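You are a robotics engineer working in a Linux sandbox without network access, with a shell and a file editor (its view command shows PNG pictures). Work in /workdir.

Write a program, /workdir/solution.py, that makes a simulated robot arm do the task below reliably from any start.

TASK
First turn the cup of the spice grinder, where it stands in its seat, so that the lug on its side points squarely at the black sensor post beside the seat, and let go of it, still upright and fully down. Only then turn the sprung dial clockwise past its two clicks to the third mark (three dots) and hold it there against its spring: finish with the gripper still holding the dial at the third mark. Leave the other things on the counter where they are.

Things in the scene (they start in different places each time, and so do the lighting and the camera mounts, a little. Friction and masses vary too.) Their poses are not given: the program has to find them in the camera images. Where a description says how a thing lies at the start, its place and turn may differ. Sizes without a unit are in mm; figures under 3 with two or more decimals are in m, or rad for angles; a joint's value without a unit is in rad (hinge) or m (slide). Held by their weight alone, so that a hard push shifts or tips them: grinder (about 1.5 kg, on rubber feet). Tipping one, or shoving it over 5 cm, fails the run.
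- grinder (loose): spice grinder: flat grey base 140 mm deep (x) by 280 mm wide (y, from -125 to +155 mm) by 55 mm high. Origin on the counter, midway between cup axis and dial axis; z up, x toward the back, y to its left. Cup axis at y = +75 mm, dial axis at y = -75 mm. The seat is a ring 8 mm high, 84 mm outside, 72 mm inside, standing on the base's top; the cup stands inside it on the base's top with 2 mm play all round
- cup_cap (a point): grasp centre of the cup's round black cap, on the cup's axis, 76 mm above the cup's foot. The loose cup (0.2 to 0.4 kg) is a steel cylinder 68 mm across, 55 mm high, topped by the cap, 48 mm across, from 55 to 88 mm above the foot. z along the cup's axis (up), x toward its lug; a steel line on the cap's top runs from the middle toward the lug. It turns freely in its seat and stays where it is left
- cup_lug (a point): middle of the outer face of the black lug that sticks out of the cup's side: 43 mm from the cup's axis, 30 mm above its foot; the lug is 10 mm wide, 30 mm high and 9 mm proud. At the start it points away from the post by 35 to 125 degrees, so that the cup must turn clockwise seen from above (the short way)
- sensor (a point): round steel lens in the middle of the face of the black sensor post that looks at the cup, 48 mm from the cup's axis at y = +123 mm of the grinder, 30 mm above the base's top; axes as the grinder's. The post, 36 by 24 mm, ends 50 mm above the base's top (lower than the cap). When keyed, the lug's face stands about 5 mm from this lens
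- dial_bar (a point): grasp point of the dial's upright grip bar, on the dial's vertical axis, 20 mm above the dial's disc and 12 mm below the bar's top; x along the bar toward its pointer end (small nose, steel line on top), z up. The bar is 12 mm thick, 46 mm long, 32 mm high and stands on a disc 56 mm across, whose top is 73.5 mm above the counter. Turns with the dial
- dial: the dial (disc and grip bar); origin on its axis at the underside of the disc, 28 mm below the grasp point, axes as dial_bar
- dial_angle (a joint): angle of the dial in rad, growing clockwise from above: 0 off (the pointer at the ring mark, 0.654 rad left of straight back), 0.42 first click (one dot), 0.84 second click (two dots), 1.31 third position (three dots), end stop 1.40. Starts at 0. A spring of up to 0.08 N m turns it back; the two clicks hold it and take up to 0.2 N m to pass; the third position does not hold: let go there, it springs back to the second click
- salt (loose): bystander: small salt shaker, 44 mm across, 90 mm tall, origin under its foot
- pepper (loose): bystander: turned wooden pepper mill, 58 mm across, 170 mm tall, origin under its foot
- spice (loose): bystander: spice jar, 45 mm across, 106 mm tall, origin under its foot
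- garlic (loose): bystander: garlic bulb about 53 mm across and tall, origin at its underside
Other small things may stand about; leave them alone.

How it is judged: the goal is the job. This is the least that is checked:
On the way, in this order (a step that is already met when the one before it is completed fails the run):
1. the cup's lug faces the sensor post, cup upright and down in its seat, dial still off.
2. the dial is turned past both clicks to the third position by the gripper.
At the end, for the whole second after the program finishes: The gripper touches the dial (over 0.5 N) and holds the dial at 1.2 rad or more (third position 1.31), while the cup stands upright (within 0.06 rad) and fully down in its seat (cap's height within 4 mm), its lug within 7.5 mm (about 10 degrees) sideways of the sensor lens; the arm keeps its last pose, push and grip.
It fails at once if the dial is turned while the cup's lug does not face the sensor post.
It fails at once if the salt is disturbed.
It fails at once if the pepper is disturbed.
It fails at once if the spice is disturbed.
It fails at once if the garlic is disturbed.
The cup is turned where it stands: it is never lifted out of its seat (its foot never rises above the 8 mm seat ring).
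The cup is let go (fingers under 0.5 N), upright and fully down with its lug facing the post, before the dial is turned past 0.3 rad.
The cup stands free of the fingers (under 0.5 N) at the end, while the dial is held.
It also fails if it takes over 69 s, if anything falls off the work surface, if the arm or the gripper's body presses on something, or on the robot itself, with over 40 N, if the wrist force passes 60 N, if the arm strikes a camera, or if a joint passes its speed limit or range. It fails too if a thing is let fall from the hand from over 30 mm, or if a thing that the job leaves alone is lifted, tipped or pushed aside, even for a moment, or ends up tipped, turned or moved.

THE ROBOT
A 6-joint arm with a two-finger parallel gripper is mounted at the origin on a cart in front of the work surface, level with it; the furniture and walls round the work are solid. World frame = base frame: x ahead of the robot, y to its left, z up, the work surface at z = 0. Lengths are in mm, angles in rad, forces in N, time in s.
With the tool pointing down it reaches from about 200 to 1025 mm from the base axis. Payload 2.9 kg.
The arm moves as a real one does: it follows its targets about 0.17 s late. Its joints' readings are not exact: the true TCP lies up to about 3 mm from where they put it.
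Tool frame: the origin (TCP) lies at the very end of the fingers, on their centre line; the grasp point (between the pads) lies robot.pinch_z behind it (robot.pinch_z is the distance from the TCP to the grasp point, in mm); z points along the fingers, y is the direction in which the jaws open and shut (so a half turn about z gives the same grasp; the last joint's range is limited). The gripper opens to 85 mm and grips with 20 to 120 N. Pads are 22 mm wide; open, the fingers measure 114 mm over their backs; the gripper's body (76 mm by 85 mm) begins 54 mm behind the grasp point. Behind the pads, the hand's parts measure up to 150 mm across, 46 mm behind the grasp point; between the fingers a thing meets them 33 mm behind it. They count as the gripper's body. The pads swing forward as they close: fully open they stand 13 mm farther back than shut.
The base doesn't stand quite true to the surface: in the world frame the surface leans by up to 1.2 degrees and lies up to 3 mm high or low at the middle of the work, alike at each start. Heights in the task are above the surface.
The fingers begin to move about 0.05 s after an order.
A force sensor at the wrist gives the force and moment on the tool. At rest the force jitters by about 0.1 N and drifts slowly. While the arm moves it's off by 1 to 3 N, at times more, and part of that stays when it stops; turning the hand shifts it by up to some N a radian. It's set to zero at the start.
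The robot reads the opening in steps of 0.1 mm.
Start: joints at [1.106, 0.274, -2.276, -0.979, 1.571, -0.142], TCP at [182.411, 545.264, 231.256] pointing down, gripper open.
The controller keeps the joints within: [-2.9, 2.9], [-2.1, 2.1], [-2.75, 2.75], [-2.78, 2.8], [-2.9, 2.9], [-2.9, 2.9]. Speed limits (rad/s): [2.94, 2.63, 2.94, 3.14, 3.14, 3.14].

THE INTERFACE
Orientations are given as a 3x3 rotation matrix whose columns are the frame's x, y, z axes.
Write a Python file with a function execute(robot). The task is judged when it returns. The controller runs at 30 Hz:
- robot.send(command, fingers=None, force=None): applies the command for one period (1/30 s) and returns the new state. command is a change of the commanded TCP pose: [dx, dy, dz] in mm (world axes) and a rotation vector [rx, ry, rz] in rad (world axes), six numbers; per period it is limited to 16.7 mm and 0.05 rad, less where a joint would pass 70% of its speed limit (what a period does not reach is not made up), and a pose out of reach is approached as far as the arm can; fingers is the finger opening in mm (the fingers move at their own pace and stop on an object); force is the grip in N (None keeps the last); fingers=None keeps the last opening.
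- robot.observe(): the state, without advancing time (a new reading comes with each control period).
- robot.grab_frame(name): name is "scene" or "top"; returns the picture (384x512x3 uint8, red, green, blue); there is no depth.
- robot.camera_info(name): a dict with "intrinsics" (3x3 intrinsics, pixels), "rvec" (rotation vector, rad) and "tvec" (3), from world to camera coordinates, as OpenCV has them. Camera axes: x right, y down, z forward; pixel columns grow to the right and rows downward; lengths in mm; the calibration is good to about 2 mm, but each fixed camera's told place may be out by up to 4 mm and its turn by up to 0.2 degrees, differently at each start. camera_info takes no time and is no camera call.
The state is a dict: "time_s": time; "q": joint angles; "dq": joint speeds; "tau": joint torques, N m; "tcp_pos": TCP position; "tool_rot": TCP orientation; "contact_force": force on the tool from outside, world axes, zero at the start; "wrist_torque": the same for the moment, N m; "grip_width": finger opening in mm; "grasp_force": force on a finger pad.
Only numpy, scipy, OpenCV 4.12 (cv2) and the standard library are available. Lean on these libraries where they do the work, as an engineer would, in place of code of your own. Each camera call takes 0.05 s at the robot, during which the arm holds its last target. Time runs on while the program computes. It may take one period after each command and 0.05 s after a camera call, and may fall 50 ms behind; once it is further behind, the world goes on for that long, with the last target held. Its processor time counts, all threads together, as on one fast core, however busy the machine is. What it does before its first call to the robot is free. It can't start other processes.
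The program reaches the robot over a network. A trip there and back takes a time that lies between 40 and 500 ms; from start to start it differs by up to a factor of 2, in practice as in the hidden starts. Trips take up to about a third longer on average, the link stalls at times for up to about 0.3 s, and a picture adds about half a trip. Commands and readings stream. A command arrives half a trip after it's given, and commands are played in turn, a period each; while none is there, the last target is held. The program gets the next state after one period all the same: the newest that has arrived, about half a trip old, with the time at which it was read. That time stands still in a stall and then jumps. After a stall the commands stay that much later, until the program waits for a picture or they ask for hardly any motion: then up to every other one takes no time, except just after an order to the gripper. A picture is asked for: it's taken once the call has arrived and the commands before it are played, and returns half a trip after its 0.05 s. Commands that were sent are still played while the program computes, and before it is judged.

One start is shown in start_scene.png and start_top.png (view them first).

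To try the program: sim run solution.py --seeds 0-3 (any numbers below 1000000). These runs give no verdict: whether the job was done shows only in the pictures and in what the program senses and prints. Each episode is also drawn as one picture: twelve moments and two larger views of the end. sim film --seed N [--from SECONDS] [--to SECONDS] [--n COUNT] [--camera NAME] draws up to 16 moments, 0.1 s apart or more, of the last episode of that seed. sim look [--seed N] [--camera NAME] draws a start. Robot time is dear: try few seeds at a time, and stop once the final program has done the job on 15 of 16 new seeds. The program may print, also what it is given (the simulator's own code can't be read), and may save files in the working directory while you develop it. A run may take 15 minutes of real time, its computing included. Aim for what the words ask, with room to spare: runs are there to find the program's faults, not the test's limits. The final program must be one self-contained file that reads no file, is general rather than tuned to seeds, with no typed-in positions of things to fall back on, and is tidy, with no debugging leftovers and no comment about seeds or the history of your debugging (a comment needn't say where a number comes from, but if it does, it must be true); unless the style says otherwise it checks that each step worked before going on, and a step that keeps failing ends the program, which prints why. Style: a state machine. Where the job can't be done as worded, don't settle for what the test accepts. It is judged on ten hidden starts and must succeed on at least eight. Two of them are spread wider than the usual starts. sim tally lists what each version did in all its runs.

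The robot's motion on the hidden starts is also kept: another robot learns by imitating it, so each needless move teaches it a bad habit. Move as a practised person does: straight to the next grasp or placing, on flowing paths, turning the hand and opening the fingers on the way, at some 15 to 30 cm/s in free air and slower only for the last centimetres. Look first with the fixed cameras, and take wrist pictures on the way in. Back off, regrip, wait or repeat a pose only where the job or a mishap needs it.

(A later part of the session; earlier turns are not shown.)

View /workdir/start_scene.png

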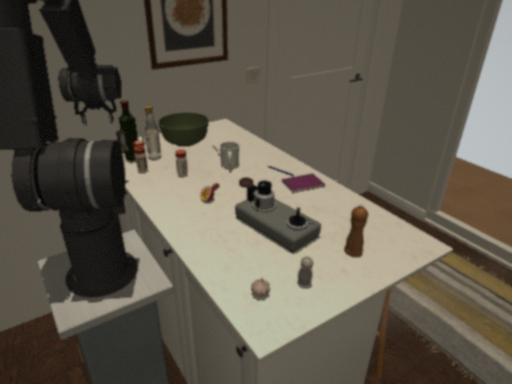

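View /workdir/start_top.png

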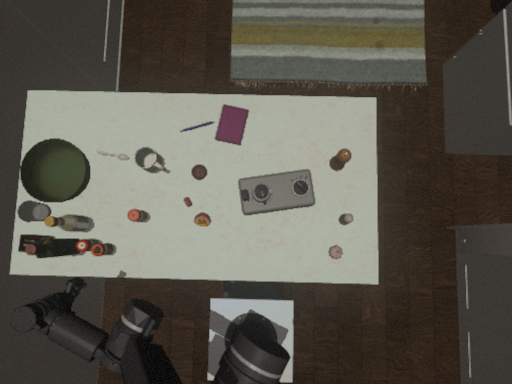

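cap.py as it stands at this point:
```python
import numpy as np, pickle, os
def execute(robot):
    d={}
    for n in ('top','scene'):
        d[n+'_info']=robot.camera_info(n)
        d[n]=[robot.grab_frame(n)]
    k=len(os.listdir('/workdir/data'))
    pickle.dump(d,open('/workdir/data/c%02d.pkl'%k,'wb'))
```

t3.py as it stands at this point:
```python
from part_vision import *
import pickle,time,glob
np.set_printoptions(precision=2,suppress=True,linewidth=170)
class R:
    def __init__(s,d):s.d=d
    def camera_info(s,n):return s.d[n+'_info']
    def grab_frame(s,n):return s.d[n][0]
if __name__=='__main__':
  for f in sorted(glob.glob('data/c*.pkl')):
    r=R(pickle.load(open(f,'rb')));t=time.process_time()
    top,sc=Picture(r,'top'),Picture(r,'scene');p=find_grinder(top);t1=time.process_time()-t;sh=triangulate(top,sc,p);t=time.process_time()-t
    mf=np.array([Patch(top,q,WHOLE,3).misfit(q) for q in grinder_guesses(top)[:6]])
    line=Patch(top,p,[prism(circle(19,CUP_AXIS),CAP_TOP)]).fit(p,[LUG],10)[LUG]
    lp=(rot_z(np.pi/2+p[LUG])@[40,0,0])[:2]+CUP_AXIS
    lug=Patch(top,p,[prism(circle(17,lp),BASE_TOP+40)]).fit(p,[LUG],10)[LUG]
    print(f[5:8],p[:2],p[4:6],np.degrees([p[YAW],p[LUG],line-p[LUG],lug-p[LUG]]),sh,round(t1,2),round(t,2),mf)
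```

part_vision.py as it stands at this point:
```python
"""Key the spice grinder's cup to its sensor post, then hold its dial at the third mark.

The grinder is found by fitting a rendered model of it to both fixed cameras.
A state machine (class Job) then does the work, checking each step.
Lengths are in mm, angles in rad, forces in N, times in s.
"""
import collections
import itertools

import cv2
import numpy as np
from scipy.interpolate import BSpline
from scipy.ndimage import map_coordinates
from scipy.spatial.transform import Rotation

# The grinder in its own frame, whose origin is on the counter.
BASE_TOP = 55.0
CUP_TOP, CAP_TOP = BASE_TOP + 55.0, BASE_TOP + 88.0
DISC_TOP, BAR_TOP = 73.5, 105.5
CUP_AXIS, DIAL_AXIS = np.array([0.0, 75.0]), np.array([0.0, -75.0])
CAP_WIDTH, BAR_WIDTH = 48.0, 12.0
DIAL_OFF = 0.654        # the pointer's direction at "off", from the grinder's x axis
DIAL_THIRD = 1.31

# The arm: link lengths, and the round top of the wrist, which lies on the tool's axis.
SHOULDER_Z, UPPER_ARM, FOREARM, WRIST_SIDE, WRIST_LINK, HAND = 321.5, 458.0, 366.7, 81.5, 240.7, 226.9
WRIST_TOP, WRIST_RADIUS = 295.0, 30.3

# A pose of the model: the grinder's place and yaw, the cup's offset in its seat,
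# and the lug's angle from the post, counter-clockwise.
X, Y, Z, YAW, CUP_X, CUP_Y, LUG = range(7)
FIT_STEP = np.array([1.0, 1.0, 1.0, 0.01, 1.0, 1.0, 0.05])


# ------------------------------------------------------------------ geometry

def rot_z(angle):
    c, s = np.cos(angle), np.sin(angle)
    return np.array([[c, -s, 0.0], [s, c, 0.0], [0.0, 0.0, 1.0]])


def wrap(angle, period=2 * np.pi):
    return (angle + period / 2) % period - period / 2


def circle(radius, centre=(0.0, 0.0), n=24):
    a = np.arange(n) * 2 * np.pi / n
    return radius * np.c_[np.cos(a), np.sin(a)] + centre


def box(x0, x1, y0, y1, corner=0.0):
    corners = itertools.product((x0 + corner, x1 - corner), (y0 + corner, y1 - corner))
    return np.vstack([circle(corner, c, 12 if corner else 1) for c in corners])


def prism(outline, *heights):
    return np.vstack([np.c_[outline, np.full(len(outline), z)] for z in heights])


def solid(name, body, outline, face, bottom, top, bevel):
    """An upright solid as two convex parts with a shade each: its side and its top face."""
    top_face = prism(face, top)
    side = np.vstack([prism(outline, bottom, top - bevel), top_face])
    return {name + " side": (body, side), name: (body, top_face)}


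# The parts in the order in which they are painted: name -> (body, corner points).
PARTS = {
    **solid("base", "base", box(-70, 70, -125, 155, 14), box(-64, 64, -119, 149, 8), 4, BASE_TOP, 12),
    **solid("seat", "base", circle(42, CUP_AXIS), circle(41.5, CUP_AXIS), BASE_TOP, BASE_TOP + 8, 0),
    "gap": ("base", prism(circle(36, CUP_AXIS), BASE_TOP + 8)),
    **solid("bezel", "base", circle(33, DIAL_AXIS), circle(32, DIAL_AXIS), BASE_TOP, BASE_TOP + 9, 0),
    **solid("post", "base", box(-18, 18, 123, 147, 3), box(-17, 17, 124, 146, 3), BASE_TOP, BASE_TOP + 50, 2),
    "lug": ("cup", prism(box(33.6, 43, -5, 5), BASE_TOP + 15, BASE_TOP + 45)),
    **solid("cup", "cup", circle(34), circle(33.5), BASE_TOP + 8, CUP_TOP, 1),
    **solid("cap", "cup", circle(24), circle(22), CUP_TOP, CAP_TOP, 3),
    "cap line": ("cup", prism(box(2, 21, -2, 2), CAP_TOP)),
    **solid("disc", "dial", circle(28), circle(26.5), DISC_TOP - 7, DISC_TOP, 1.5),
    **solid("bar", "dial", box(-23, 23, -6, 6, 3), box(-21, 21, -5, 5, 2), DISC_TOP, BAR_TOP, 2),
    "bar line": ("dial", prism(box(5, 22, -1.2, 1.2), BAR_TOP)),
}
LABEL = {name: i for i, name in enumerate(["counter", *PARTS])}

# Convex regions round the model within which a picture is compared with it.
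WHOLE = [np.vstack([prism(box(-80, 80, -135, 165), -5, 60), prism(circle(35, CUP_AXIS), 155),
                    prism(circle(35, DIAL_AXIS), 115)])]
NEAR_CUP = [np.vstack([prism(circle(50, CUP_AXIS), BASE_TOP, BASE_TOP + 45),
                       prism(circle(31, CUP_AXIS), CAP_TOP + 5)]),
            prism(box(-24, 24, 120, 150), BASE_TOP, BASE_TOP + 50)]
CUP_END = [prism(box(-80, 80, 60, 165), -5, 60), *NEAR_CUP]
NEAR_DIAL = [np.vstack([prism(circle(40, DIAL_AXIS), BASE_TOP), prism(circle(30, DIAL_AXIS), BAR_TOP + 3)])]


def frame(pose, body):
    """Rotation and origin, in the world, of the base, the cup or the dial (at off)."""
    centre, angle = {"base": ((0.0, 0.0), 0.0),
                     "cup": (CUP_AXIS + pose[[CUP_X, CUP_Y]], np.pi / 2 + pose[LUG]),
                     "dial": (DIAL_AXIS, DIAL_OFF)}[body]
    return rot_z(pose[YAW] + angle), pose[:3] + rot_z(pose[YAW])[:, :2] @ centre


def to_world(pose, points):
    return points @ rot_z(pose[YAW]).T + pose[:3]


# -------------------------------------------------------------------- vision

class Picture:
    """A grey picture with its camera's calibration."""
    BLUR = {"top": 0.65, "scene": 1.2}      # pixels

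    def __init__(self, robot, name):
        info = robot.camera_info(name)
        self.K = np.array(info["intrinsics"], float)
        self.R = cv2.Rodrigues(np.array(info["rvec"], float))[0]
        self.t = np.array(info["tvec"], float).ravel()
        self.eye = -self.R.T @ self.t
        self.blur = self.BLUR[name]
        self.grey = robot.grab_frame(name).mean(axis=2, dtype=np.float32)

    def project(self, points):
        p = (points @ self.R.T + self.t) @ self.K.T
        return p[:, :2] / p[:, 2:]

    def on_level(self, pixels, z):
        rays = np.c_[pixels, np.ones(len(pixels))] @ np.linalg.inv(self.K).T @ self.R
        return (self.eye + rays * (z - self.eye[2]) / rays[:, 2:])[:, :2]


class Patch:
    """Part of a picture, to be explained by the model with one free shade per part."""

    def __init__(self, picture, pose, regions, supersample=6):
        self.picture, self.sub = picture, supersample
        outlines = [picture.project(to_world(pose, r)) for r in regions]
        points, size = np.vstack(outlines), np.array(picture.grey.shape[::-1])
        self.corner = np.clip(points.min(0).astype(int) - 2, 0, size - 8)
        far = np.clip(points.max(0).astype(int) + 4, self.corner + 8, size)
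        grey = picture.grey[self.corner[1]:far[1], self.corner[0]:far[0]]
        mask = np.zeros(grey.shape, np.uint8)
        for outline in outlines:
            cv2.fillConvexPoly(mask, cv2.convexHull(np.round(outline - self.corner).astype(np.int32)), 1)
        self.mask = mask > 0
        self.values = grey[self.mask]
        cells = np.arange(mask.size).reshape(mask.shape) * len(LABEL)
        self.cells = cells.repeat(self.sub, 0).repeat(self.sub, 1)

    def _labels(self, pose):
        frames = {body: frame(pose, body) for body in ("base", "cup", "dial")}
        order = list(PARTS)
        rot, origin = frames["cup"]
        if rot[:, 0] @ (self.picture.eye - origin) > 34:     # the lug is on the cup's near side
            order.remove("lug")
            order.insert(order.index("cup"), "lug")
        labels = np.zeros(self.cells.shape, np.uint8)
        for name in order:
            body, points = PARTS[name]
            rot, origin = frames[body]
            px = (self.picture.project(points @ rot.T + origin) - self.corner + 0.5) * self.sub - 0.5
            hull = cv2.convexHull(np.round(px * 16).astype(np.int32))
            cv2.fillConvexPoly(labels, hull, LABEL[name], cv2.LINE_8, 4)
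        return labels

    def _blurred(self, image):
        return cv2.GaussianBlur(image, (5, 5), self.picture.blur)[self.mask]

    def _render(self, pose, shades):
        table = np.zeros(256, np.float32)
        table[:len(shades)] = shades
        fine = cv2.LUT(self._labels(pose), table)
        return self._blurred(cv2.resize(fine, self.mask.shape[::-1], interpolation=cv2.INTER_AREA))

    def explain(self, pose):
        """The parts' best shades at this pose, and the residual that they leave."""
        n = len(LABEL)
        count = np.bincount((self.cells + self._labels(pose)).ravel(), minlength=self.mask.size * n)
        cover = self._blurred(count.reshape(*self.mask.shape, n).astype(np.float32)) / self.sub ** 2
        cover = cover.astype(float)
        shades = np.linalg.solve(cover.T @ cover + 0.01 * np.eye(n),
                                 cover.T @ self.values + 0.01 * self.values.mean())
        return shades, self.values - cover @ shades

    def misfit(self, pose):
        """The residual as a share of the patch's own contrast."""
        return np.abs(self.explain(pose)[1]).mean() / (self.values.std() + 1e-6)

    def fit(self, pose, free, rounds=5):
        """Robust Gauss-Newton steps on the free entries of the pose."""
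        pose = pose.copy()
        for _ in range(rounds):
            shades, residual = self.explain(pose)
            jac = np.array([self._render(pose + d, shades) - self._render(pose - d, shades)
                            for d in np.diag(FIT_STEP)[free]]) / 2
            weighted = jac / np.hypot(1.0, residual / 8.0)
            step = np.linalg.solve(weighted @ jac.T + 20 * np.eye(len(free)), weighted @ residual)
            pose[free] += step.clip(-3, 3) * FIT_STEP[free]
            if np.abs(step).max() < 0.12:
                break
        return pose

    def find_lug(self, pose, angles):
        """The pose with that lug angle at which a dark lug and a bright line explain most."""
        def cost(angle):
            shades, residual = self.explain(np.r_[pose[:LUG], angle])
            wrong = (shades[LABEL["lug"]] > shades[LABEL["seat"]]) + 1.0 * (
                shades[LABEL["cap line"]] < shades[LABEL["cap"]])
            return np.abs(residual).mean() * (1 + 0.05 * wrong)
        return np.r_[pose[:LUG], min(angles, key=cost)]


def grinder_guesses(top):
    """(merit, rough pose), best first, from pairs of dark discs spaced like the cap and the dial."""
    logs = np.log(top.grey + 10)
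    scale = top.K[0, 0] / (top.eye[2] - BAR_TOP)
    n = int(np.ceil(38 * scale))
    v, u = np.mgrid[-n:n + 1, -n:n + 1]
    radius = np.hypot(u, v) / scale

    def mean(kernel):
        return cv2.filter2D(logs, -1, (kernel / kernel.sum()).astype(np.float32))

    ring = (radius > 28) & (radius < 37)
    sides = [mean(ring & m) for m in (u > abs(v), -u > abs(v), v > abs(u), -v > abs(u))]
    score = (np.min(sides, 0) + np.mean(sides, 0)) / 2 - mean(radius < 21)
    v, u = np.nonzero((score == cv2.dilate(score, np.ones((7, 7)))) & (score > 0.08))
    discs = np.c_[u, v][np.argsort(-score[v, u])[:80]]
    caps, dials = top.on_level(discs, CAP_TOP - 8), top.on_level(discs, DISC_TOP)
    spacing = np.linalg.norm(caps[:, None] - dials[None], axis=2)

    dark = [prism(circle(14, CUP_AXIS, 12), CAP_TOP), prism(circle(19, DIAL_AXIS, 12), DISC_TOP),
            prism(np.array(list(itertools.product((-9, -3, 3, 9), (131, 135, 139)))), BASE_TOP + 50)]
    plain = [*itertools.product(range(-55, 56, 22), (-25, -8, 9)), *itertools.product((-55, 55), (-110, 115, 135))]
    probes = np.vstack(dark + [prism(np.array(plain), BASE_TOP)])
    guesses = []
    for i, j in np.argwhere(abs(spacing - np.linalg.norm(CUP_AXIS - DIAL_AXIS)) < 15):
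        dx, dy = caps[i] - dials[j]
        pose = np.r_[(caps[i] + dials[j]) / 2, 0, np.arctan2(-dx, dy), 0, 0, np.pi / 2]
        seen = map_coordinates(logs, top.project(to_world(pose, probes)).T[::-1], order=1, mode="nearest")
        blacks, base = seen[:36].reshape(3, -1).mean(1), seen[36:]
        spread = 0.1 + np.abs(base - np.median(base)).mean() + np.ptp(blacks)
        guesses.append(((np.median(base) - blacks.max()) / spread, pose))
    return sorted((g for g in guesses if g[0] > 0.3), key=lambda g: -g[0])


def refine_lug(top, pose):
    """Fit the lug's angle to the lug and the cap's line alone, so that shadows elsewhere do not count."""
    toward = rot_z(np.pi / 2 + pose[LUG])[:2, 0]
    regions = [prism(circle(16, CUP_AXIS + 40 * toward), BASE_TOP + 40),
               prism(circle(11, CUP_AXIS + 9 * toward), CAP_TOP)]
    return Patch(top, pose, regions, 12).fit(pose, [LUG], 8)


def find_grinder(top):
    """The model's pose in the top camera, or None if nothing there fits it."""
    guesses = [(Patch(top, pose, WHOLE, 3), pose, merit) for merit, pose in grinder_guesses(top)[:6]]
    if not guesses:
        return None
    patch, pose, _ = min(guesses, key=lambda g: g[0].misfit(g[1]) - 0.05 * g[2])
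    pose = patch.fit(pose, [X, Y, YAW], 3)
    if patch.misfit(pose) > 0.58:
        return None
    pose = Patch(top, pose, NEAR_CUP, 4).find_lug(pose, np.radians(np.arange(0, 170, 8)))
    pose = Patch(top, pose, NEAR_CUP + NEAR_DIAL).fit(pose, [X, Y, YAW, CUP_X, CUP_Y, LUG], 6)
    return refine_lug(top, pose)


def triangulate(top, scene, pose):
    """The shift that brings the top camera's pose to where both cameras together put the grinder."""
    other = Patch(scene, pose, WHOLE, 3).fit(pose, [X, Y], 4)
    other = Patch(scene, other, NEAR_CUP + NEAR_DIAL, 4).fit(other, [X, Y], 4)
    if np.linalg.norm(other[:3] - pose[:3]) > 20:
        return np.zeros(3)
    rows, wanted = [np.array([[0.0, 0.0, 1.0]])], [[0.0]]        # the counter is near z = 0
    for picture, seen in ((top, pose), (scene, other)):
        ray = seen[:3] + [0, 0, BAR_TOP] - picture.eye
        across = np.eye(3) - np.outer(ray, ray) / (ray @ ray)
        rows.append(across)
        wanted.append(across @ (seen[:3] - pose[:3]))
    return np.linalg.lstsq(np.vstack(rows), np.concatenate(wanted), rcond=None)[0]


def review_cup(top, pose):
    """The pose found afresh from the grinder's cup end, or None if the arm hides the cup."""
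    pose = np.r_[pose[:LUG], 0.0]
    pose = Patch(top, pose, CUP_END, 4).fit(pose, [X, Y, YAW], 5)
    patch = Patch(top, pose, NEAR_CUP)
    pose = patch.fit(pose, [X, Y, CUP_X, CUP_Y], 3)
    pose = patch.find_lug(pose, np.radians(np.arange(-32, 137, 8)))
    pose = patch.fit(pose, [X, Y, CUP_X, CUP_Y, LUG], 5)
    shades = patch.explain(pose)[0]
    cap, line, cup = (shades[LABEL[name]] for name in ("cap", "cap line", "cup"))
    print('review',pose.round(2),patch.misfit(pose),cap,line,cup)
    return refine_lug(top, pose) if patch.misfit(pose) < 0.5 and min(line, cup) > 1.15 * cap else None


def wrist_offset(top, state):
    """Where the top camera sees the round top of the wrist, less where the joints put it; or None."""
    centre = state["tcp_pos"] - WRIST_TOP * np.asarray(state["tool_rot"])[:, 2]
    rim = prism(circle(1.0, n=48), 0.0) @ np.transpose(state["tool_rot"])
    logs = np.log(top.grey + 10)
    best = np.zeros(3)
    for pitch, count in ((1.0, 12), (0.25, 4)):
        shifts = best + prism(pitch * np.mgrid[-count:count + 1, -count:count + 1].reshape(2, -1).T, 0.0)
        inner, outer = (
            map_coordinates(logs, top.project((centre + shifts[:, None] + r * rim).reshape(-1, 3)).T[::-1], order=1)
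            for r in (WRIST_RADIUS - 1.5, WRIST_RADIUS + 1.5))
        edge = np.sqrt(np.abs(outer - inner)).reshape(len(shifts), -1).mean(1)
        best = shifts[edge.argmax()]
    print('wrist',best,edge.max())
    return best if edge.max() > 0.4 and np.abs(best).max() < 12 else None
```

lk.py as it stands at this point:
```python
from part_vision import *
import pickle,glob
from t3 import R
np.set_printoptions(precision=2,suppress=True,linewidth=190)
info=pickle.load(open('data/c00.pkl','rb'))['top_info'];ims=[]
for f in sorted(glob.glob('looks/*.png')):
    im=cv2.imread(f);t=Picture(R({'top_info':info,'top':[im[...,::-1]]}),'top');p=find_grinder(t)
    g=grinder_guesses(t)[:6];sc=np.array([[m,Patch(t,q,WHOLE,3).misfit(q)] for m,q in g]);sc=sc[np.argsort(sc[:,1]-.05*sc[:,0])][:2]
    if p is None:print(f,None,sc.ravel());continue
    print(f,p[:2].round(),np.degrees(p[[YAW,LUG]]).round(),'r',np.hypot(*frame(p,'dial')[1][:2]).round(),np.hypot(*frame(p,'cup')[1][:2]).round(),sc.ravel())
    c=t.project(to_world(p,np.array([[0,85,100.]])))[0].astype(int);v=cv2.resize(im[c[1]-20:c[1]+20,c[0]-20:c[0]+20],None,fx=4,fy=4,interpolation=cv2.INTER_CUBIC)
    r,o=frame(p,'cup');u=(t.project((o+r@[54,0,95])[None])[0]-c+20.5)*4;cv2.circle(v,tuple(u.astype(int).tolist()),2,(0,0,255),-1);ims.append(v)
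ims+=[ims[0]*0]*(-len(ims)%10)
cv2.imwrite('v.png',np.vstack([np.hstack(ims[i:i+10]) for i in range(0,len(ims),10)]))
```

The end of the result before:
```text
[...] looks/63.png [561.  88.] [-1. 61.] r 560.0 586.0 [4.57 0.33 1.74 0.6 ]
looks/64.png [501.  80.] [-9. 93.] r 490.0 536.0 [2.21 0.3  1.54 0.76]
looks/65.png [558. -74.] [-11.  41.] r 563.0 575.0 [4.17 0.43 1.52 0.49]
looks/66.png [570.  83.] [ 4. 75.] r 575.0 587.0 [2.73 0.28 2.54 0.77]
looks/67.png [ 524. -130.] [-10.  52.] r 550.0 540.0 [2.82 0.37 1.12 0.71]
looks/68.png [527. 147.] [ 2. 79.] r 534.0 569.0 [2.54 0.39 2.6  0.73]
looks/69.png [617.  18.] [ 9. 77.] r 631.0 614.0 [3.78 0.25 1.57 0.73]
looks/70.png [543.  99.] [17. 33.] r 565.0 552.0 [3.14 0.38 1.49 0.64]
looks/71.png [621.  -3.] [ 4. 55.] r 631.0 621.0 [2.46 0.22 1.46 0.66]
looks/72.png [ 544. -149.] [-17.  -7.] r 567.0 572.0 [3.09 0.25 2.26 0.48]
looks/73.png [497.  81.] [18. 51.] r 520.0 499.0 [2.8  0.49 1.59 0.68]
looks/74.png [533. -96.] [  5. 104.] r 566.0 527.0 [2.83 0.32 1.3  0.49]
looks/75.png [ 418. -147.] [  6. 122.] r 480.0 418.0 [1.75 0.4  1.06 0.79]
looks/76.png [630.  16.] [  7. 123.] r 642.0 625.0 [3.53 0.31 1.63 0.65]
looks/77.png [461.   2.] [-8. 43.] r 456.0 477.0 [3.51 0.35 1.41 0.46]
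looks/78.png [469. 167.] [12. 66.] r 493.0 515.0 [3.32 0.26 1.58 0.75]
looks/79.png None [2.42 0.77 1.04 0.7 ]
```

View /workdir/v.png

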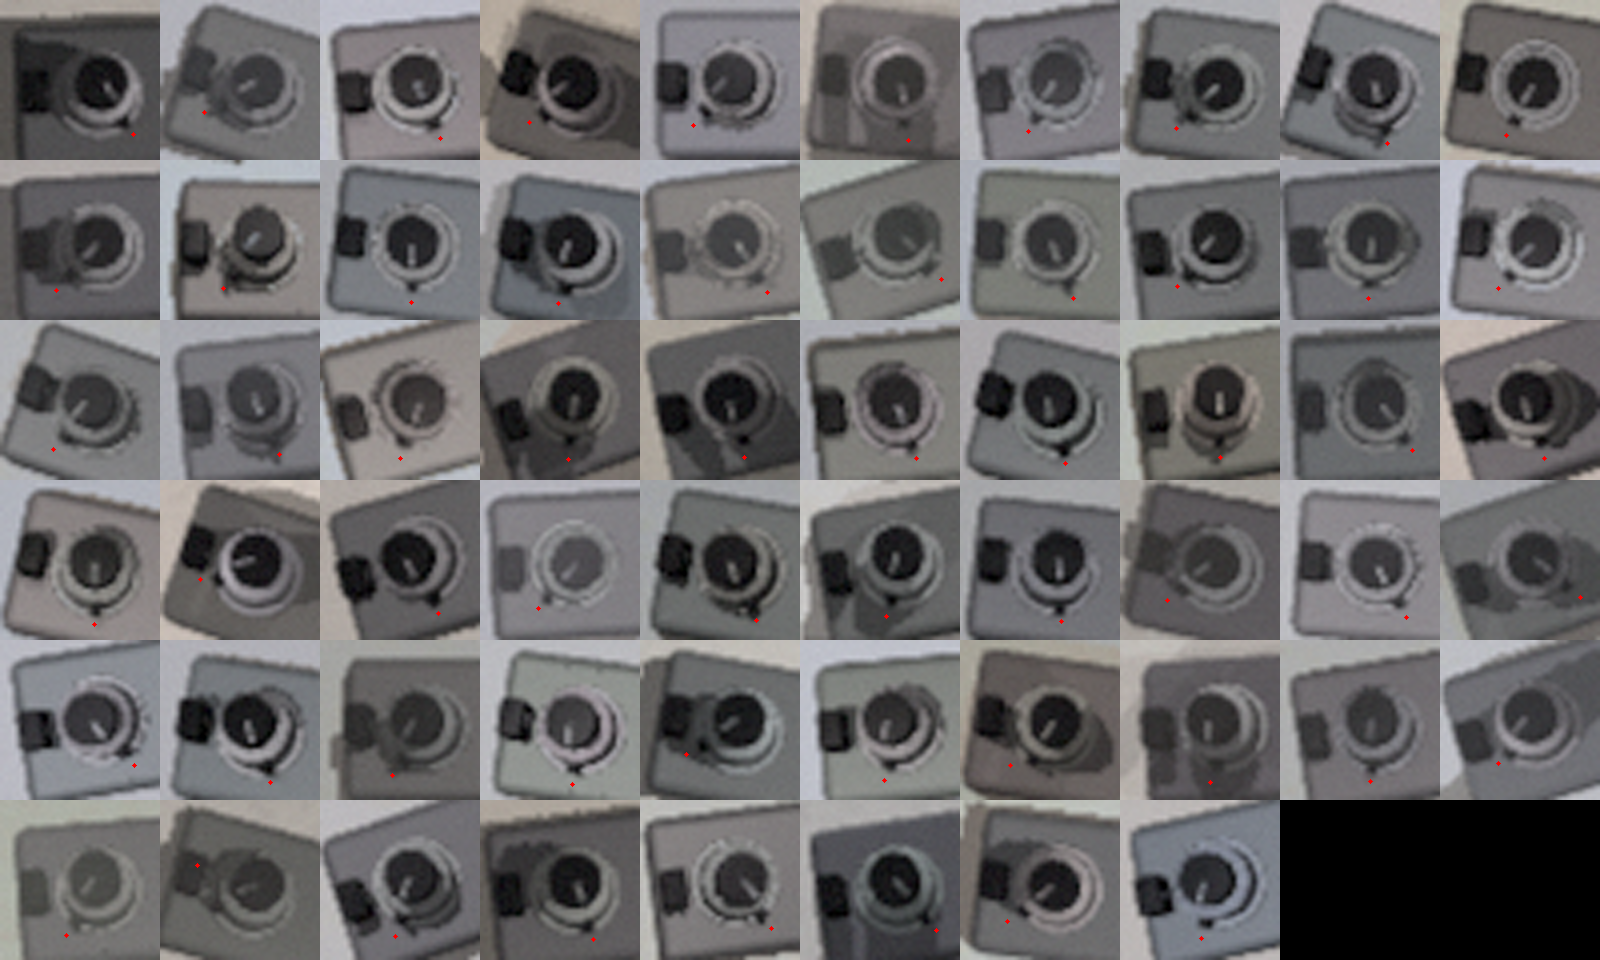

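```bash
cd /workdir; python3 -c "
import cv2,numpy as np
cv2.imwrite('v.png',np.vstack([np.hstack([cv2.resize((255*(cv2.imread('looks/%d.png'%s)[120:280,160:370]/200).clip(0,1)).astype(np.uint8),None,fx=4,fy=4,interpolation=cv2.INTER_CUBIC) for s in r]) for r in((41,79),(72,60))]))"; sim run cap.py --seeds 41 | grep seed;  sim run cap.py --seeds 79 | grep seed;  sim run cap.py --seeds 72 | grep seed; ls data
```

View /workdir/v.png

```text
seed 41: ran (1.74 s)
seed 79: ran (1.85 s)
seed 72: ran (1.84 s)
c00.pkl
c01.pkl
c02.pkl
c03.pkl
c04.pkl
c05.pkl
c06.pkl
c07.pkl
c08.pkl
c09.pkl
c10.pkl
c11.pkl
c12.pkl
c13.pkl
c14.pkl
```

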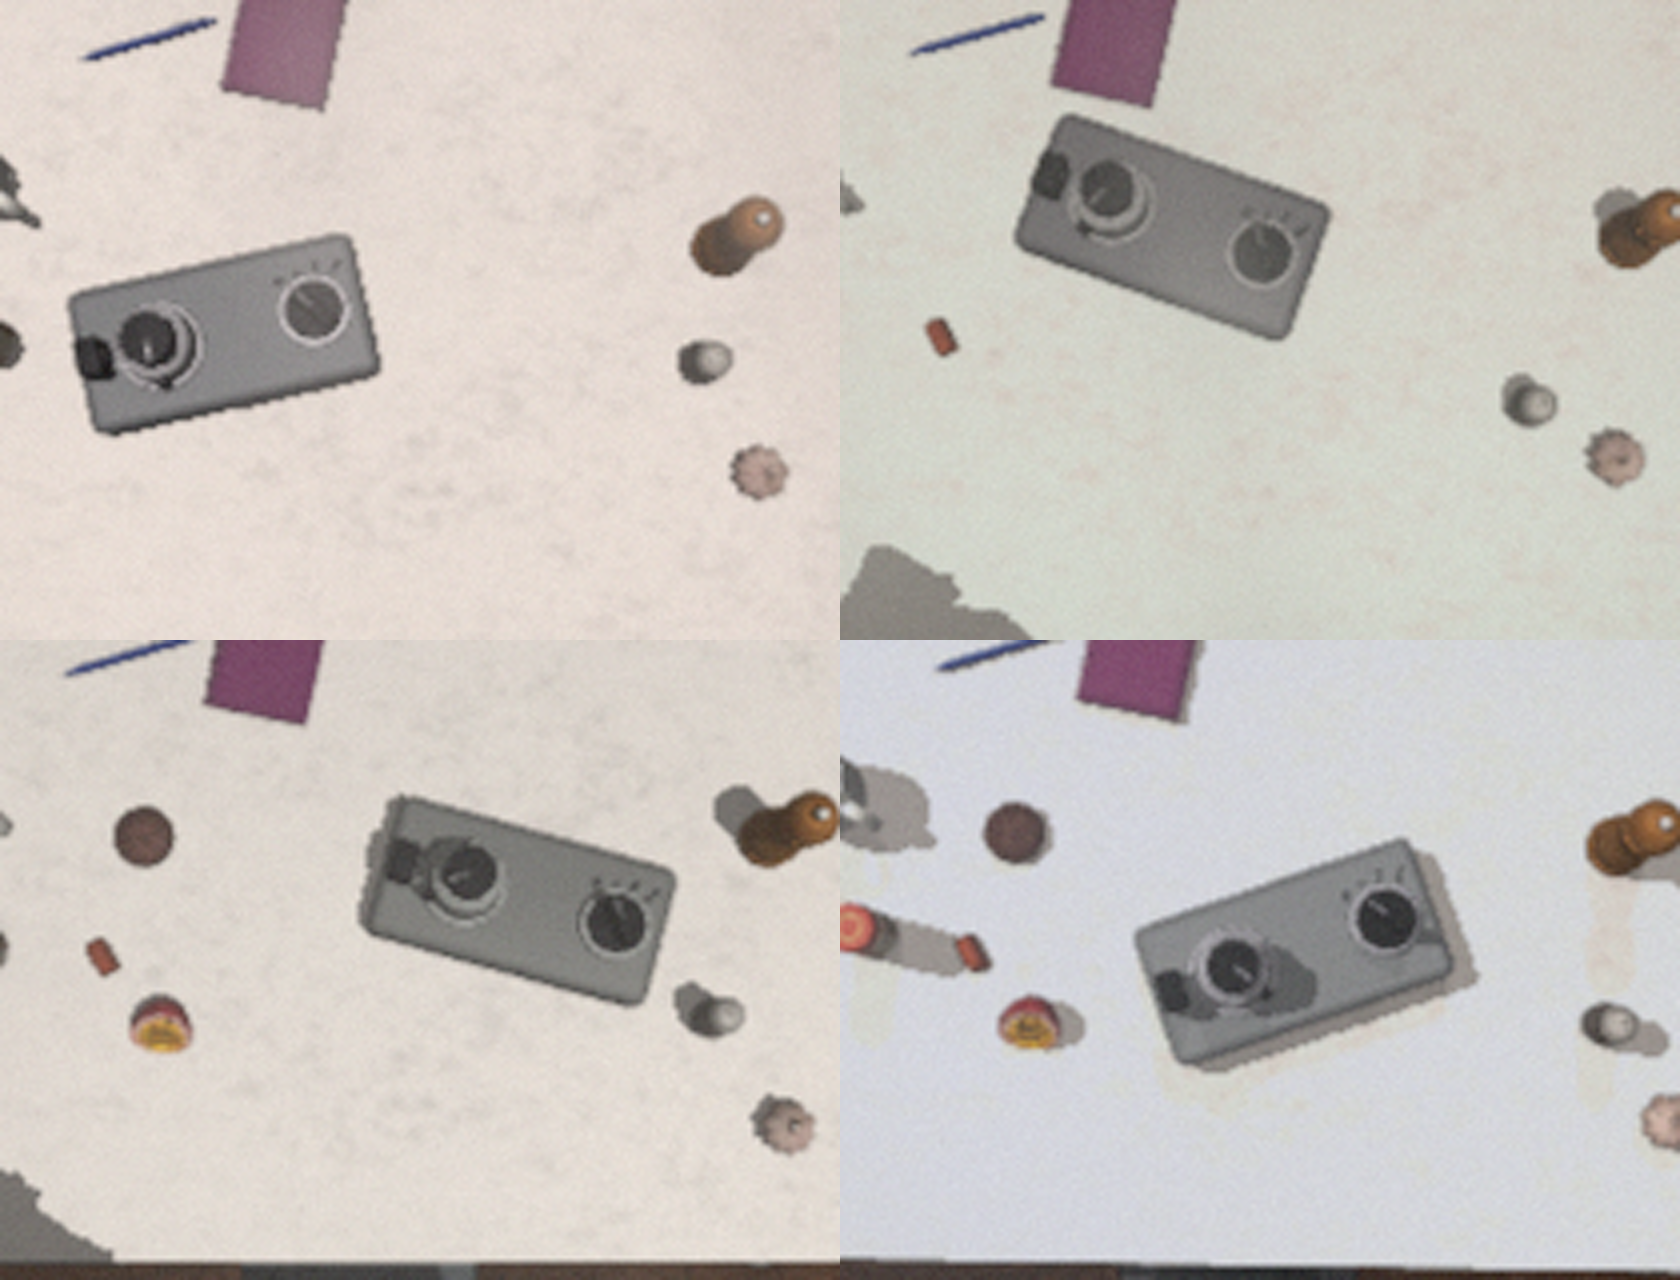

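```bash
cd /workdir; python3 - <<'E'
s=open('part_vision.py').read()
def rep(a,b):
    global s
    assert a in s,a
    s=s.replace(a,b)
a=s.index('\n    def find_lug');b=s.index('\n\ndef grinder_guesses')
s=s[:a]+s[b:]
rep('''        self.grey = robot.grab_frame(name).mean(axis=2, dtype=np.float32)
''','''        self.grey = robot.grab_frame(name).mean(axis=2, dtype=np.float32)
        self.logs = np.log(self.grey + 10)
''')
rep('''    def on_level(''','''    def sample(self, points):
        """Log brightness at an array of world points."""
        pixels = self.project(points.reshape(-1, 3))
        return map_coordinates(self.logs, pixels.T[::-1], order=1, mode="nearest").reshape(points.shape[:-1])

    def on_level(''')
rep("    logs = np.log(top.grey + 10)\n    scale","    scale")
rep("cv2.filter2D(logs,","cv2.filter2D(top.logs,")
rep('''    probes = np.vstack(dark + [prism(np.array(plain), BASE_TOP)])
''','''    around = [*itertools.product((-90, 90), range(-120, 151, 54)), *itertools.product((-50, 0, 50), (-145, 175))]
    probes = np.vstack(dark + [prism(np.array(plain), BASE_TOP), prism(np.array(around), BASE_TOP)])
''')
a=s.index('        seen = map_coordinates(logs');b=s.index('    return sorted((g for')
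s=s[:a]+'''        blacks, base, counter = np.split(top.sample(to_world(pose, probes)), [36, 36 + len(plain)])
        contrast = np.median(base) - blacks.reshape(3, -1).mean(1).max()
        contrast = min(contrast, np.median(counter) - np.median(base) + 0.2, 0.5)
        guesses.append((contrast / (0.1 + median_abs_deviation(base) + median_abs_deviation(counter)), pose))
'''+s[b:]
s=s.replace('median_abs_deviation(base) + median_abs_deviation(counter)','base.std() / 2 + counter.std() / 2')
a=s.index('def refine_lug');b=s.index('def find_grinder')
s=s[:a]+'''def spot_lug(top, pose):
    """The pose with that lug angle at which the cap shows a bright line and the cup's side a dark spot."""
    angles = np.radians(np.arange(-60, 180, 2))
    frames = [frame(np.r_[pose[:LUG], angle], "cup") for angle in angles]

    def ridge(radii, apart, height, sign):
        points = np.array([[(r, side, height) for r in radii] for side in (0, -apart, apart)])
        seen = sign * top.sample(np.array([points @ rot.T + origin for rot, origin in frames])).mean(2)
        return seen[:, 0] - seen[:, 1:].max(1)

    score = ridge((7, 10, 13, 16), 6, CAP_TOP, 1) + 0.5 * ridge((38, 41), 11, BASE_TOP + 42, -1).clip(0)
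    return np.r_[pose[:LUG], angles[score.argmax()]]


'''+s[a:b]+s[b:]
rep('''    pose = Patch(top, pose, NEAR_CUP, 4).find_lug(pose, np.radians(np.arange(0, 170, 8)))
    pose = Patch(top, pose, NEAR_CUP + NEAR_DIAL).fit(pose, [X, Y, YAW, CUP_X, CUP_Y, LUG], 6)
    return refine_lug(top, pose)''','''    pose = Patch(top, pose, NEAR_CUP + NEAR_DIAL).fit(spot_lug(top, pose), [X, Y, YAW, CUP_X, CUP_Y], 6)
    return refine_lug(top, spot_lug(top, pose))''')
rep('''    pose = patch.fit(pose, [X, Y, CUP_X, CUP_Y], 3)
    pose = patch.find_lug(pose, np.radians(np.arange(-32, 137, 8)))
    pose = patch.fit(pose, [X, Y, CUP_X, CUP_Y, LUG], 5)
''','''    pose = spot_lug(top, patch.fit(spot_lug(top, pose), [X, Y, CUP_X, CUP_Y], 6))
''')
rep('''    logs = np.log(top.grey + 10)
    best''','    best')
a=s.index('        inner, outer = (');b=s.index('        best = shifts')
s=s[:a]+'''        inner, outer = (top.sample(centre + shifts[:, None] + (WRIST_RADIUS + d) * rim) for d in (-1.5, 1.5))
        edge = np.sqrt(np.abs(outer - inner)).mean(1)
'''+s[b:]
rep('grinder_guesses(top)[:6]','grinder_guesses(top)[:8]')
rep('''    patch, pose, _ = min(guesses, key=lambda g: g[0].misfit(g[1]) - 0.05 * g[2])
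    pose = patch.fit(pose, [X, Y, YAW], 3)
    if patch.misfit(pose) > 0.58:''','''    patch, pose, _ = min(guesses, key=lambda g: g[0].misfit(g[1]) - 0.1 * g[2])
    pose = patch.fit(pose, [X, Y, YAW], 3)
    if patch.misfit(pose) > 0.65:''')
open('part_vision.py','w').write(s)
E
cat > lk.py <<'E'
from part_vision import *
import pickle,glob,time
from t3 import R
np.set_printoptions(precision=2,suppress=True,linewidth=190,sign=' ',floatmode='fixed')
info=pickle.load(open('data/c00.pkl','rb'))['top_info'];ims=[]
items=[(f[6:-4],info,cv2.imread(f)) for f in sorted(glob.glob('looks/*.png'))]
for f in sorted(glob.glob('data/*.pkl')):
    d=pickle.load(open(f,'rb'));items.append((f[5:8],d['top_info'],d['top'][0][...,::-1].copy()))
for f,info,im in items:
    t=Picture(R({'top_info':info,'top':[im[...,::-1]]}),'top');t0=time.time();p=find_grinder(t);t0=time.time()-t0
    if p is None:print(f,None);continue
    g=grinder_guesses(t)[:8];sc=[(m,Patch(t,q,WHOLE,3).misfit(q),np.linalg.norm(q[:2]-p[:2])<12 and abs(wrap(q[YAW]-p[YAW]))<.15) for m,q in g]
    tr=[i for i,c in enumerate(sc) if c[2]];fa=min([c[1]-.1*c[0] for c in sc if not c[2]]+[9])
    to=rot_z(np.pi/2+p[LUG])[:2,0]
    a=prism(circle(16,CUP_AXIS+40*to),BASE_TOP+40);b=prism(circle(11,CUP_AXIS+9*to),CAP_TOP)
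    v=np.degrees([Patch(t,p,r,12).fit(p,[LUG],8)[LUG]-p[LUG] for r in([a],[b])]+[spot_lug(t,p)[LUG]-p[LUG]])
    print(f,p[:2].round().astype(int),np.degrees(p[[YAW,LUG]]).round().astype(int),p[4:6],'rank',tr[:1],'margin %.2f'%(fa-min(sc[i][1]-.1*sc[i][0] for i in tr)),'mis %.2f'%Patch(t,p,WHOLE,3).misfit(p),v,'%.2f'%t0)
    c=t.project(to_world(p,np.array([[0,85,100.]])))[0].astype(int);v=cv2.resize(cv2.convertScaleAbs(im[c[1]-20:c[1]+20,c[0]-20:c[0]+20],alpha=1.4),None,fx=4,fy=4,interpolation=cv2.INTER_CUBIC)
    r,o=frame(p,'cup');u=(t.project((o+r@[54,0,95])[None])[0]-c+20.5)*4;cv2.circle(v,tuple(u.astype(int).tolist()),2,(0,0,255),-1);ims.append(v)
ims+=[ims[0]*0]*(-len(ims)%10)
cv2.imwrite('v.png',np.vstack([np.hstack(ims[i:i+10]) for i in range(0,len(ims),10)]))
E
OMP_NUM_THREADS=1 python3 lk.py
```

View /workdir/v.png

```text
20 [ 623  297] [-11 -55] [  0.30  11.76] rank [2] margin 0.01 mis 0.22 [-1.13 -0.07  4.65] 0.60
21 [527 -45] [-19  44] [ 0.59 -1.31] rank [0] margin 0.32 mis 0.29 [ 2.37 -1.21  0.13] 0.54
22 [565 -47] [   4  109] [ 0.10 -2.43] rank [0] margin 0.55 mis 0.26 [ 0.33 -2.40 -1.03] 0.52
23 [ 594   96] [-18  53] [ 1.74 -1.35] rank [0] margin 0.36 mis 0.33 [ 0.81 -3.34  1.36] 0.48
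24 [ 511   65] [  0  34] [ 1.37  0.21] rank [0] margin 0.34 mis 0.25 [11.13  0.22 -0.19] 0.47
25 [ 445 -103] [ -7 108] [ 0.95 -0.17] rank [0] margin 0.14 mis 0.46 [-2.29  3.66 -0.01] 0.39
26 [466 -54] [  7  53] [ 1.63 -1.27] rank [0] margin 0.28 mis 0.24 [ 0.46 -5.27 -1.18] 0.51
27 [451 -33] [-9 54] [ 1.67 -2.27] rank [0] margin 0.45 mis 0.22 [ 0.08 -0.63  0.20] 0.56
28 [536  -1] [-19 120] [ 0.42 -0.56] rank [0] margin 0.31 mis 0.31 [-1.05  2.46  1.58] 0.56
29 [405 -33] [-11  72] [ 1.36 -0.25] rank [0] margin 0.48 mis 0.17 [ 0.22 -1.00  0.33] 0.63
30 [466 -94] [  1  48] [-0.35 -0.09] rank [0] margin 0.18 mis 0.31 [-0.31 -0.67  0.25] 0.49
31 [625 -29] [-3 56] [ 1.40 -2.06] rank [0] margin 0.00 mis 0.37 [ 0.11 -1.13  1.91] 0.57
32 [444 -12] [-8 96] [ 2.19  0.13] rank [0] margin 0.31 mis 0.20 [-0.36  1.64  0.48] 0.47
33 [ 579   67] [-11  85] [ 1.17  0.06] rank [0] margin 0.25 mis 0.25 [ 0.68 -1.76  0.96] 0.46
34 [505 -50] [   7  116] [-0.30 -0.17] rank [0] margin 0.54 mis 0.18 [-0.32  3.70 -1.73] 0.40
35 [553 -94] [  16  118] [-0.28 -3.13] rank [0] margin 0.55 mis 0.21 [ 0.23 -3.12 -0.07] 0.47
36 [427  -8] [ -5 113] [ 2.39  0.04] rank [0] margin 0.27 mis 0.24 [-0.13  0.60  0.78] 0.48
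37 [620 -77] [  6  42] [ 0.06 -2.65] rank [0] margin 0.30 mis 0.22 [ 1.14 -6.98  0.18] 0.42
38 [ 475 -111] [  4  81] [ 3.15  0.59] rank [0] margin 0.20 mis 0.20 [ 3.02 -8.28  1.01] 0.48
39 [466 -37] [-8 57] [ 1.06  0.12] rank [0] margin 0.42 mis 0.23 [ 0.22 -4.43  0.54] 0.48
40 [ 533   14] [-20  61] [ 1.18  0.92] rank [0] margin 0.33 mis 0.24 [ 5.81 -6.03 -6.95] 0.49
41 [ 488  134] [ 12  92] [ 2.88 -0.55] rank [0] margin 0.51 mis 0.22 [ 0.28 -2.56  2.45] 0.44
42 [ 589   44] [   5  108] [ 1.86  0.53] rank [0] margin 0.37 mis 0.34 [-0.42  0.88  2.46] 0.46
43 [ 470 -124] [ 13  60] [-0.58 -2.24] rank [0] margin 0.38 mis 0.22 [-0.82  5.57  0.19] 0.47
44 [ 547 -108] [ 18  68] [-0.29  1.05] rank [0] margin 0.17 mis 0.39 [ 0.12 -1.22  0.25] 0.50
45 [ 436   71] [ 12  85] [ 1.47 -0.84] rank [0] margin 0.15 mis 0.44 [ 0.70 -4.49  0.90] 0.68
46 [489 -37] [   4  107] [ 0.26  0.04] rank [0] margin 0.24 mis 0.25 [-1.21  2.44  1.24] 0.39
47 [ 621   77] [-15 115] [ 1.49  0.78] rank [0] margin 0.71 mis 0.19 [  0.37 -11.61  -0.90] 0.52
48 [606 -90] [  8  84] [ 2.14 -1.25] rank [0] margin 0.42 mis 0.35 [-0.44  1.32 -0.45] 0.55
49 [ 445 -102] [   1  123] [ 1.06 -1.72] rank [0] margin 0.28 mis 0.23 [-0.10  1.31 -1.32] 0.50
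50 [ 555  110] [ 16  84] [ 0.59  0.40] rank [0] margin 0.49 mis 0.28 [ 1.89 -7.74 -9.83] 0.56
51 [559  -7] [-14 101] [ 1.87 -1.89] rank [0] margin 0.32 mis 0.20 [ 0.13 -0.17 -0.82] 0.51
52 [565 -38] [-20  34] [ 1.67 -1.07] rank [0] margin 0.36 mis 0.34 [ 1.64 -4.49  1.77] 0.48
53 [ 478  132] [ 15  99] [ 0.98  0.15] rank [0] margin 0.65 mis 0.22 [-0.11  0.93  3.00] 0.49
54 [ 438 -103] [  2  46] [ 1.43 -2.74] rank [0] margin 0.21 mis 0.25 [ 0.72 -4.92 -1.98] 0.57
55 [ 525  142] [-10 121] [ 3.02  0.20] rank [0] margin 0.65 mis 0.28 [-2.85  3.64  3.20] 0.54
56 [628  -2] [  9  69] [ 0.87 -2.48] rank [0] margin 0.24 mis 0.35 [-0.03 -0.60  0.98] 0.45
57 [ 592 -131] [ -8 101] [ 2.40  0.07] rank [0] margin 0.47 mis 0.20 [ 0.87 -2.91 -0.86] 0.50
58 [ 489   54] [-13  51] [ 2.11 -0.63] rank [0] margin 0.71 mis 0.19 [-2.58  7.82  5.10] 0.47
59 [ 452   22] [ -5 123] [ 0.96 -2.71] rank [0] margin 0.53 mis 0.22 [-0.10  0.11  1.25] 0.47
60 [504 -85] [  18  122] [ 2.21  1.26] rank [0] margin 0.28 mis 0.42 [ 0.16 -0.67 -2.37] 0.51
61 [ 435   76] [   8  121] [ 0.85  0.56] rank [0] margin 0.51 mis 0.19 [ 0.76 -4.33  1.43] 0.46
62 [ 580  113] [-10 114] [ 1.68 -0.01] rank [0] margin 0.34 mis 0.19 [ 0.71 -5.71 -0.20] 0.50
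63 [ 561   88] [-1 63] [ 2.09 -2.59] rank [0] margin 0.61 mis 0.27 [ 0.66 -0.93  1.30] 0.44
64 [ 501   80] [-9 94] [ 1.42 -0.30] rank [0] margin 0.66 mis 0.25 [ 0.23 -6.70  0.16] 0.52
65 [558 -74] [-11  41] [ 1.67 -0.39] rank [0] margin 0.16 mis 0.31 [-0.28  1.39  0.70] 0.62
66 [ 570   83] [  4  75] [ 0.70 -0.24] rank [0] margin 0.57 mis 0.26 [ 0.57 -8.02 -1.29] 0.42
67 [ 524 -130] [-10  55] [ 0.34  0.26] rank [0] margin 0.53 mis 0.31 [-4.19  4.65  9.24] 0.76
68 [ 526  147] [  2  81] [ 1.18 -1.33] rank [0] margin 0.34 mis 0.35 [ 0.43 -0.33  1.42] 0.58
69 [ 617   18] [  9  78] [ 1.35  0.10] rank [0] margin 0.61 mis 0.21 [-0.26  2.13  2.43] 0.41
70 [ 543   99] [ 16  33] [ 2.50 -2.88] rank [0] margin 0.38 mis 0.31 [ 0.72 -1.11  2.55] 0.58
71 [621  -3] [  4  55] [ 0.64 -1.25] rank [0] margin 0.61 mis 0.21 [ 0.47 -4.21 -0.70] 0.51
72 [ 545 -149] [-17  40] [ 0.90 -2.03] rank [0] margin 0.55 mis 0.22 [-1.11  5.43  5.72] 0.50
73 [ 497   81] [ 18  49] [ 0.44 -2.43] rank [0] margin 0.39 mis 0.38 [ 1.36 -9.97 -9.42] 0.46
74 [533 -96] [   5  104] [ 1.03  2.40] rank [0] margin 0.15 mis 0.31 [-1.96  4.87  1.63] 0.40
75 [ 418 -147] [   6  147] [-0.27 -0.02] rank [0] margin 0.37 mis 0.30 [ 0.10  0.09  3.35] 0.61
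76 [ 630   16] [   7  124] [-2.39 -0.91] rank [0] margin 0.38 mis 0.30 [-0.12  0.85 -1.82] 0.58
77 [ 462    2] [-8 44] [-0.70 -0.57] rank [0] margin 0.12 mis 0.29 [-2.57  7.03  6.00] 0.66
78 [ 469  167] [ 12  65] [ 1.10 -0.36] rank [0] margin 0.76 mis 0.19 [ 0.10 -1.96  1.07] 0.55
79 [ 580   29] [-21  71] [ 1.63  0.90] rank [0] margin 0.30 mis 0.19 [ 0.33 -3.95  1.08] 0.71
c00 [ 468  199] [ 18  72] [-0.05  0.89] rank [0] margin 0.79 mis 0.13 [-1.56  3.03  1.70] 0.71
c01 [ 607    3] [-20 102] [-0.44  0.21] rank [0] margin 0.67 mis 0.17 [ 0.82 -6.58 -1.84] 0.75
c02 [571 -15] [-9 42] [-0.43  0.48] rank [0] margin 0.51 mis 0.18 [-0.62  2.26  3.99] 0.66
c03 [551 -81] [  3  51] [ 0.07 -0.03] rank [0] margin 0.48 mis 0.17 [ 0.15 -1.99  1.36] 0.53
c04 [563 -63] [-17  52] [ 0.90 -0.08] rank [0] margin 0.39 mis 0.15 [ 0.01 -0.89  1.75] 0.50
c05 [ 454   56] [-17  39] [-0.57 -0.71] rank [0] margin 0.52 mis 0.31 [ 0.85 -4.16  0.72] 0.54
c06 [541  -9] [-5 66] [ 1.13  0.45] rank [0] margin 0.53 mis 0.17 [ 1.44 -5.41  0.01] 0.74
c07 [ 571   72] [-11 110] [-0.23  0.79] rank [0] margin 0.81 mis 0.13 [ 0.12 -1.23  2.09] 0.74
c08 [ 557   76] [ 11  70] [ 0.89 -0.34] rank [0] margin 0.51 mis 0.18 [ 0.23 -4.98  2.01] 0.73
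c09 [624 -42] [  11  118] [ 0.29  0.57] rank [0] margin 0.20 mis 0.24 [-2.24  5.18 -0.07] 0.62
c10 [ 546   39] [-14 112] [ 0.58 -0.08] rank [0] margin 0.58 mis 0.14 [-0.33  2.29  2.16] 0.69
c11 [587 -91] [-19  44] [-0.10  0.89] rank [0] margin 0.20 mis 0.38 [ 1.40 -3.71  0.24] 0.64
c12 [ 521  140] [ 13  91] [ 1.19  0.12] rank [0] margin 0.69 mis 0.15 [ 0.28 -3.40  2.72] 0.73
c13 [ 617   25] [-19  71] [ 0.51  0.81] rank [0] margin 0.40 mis 0.16 [-0.00  0.90  3.15] 0.64
c14 [ 570 -164] [-16  40] [ 0.26  2.09] rank [0] margin 0.55 mis 0.23 [-0.93  6.74  6.16] 0.67
```

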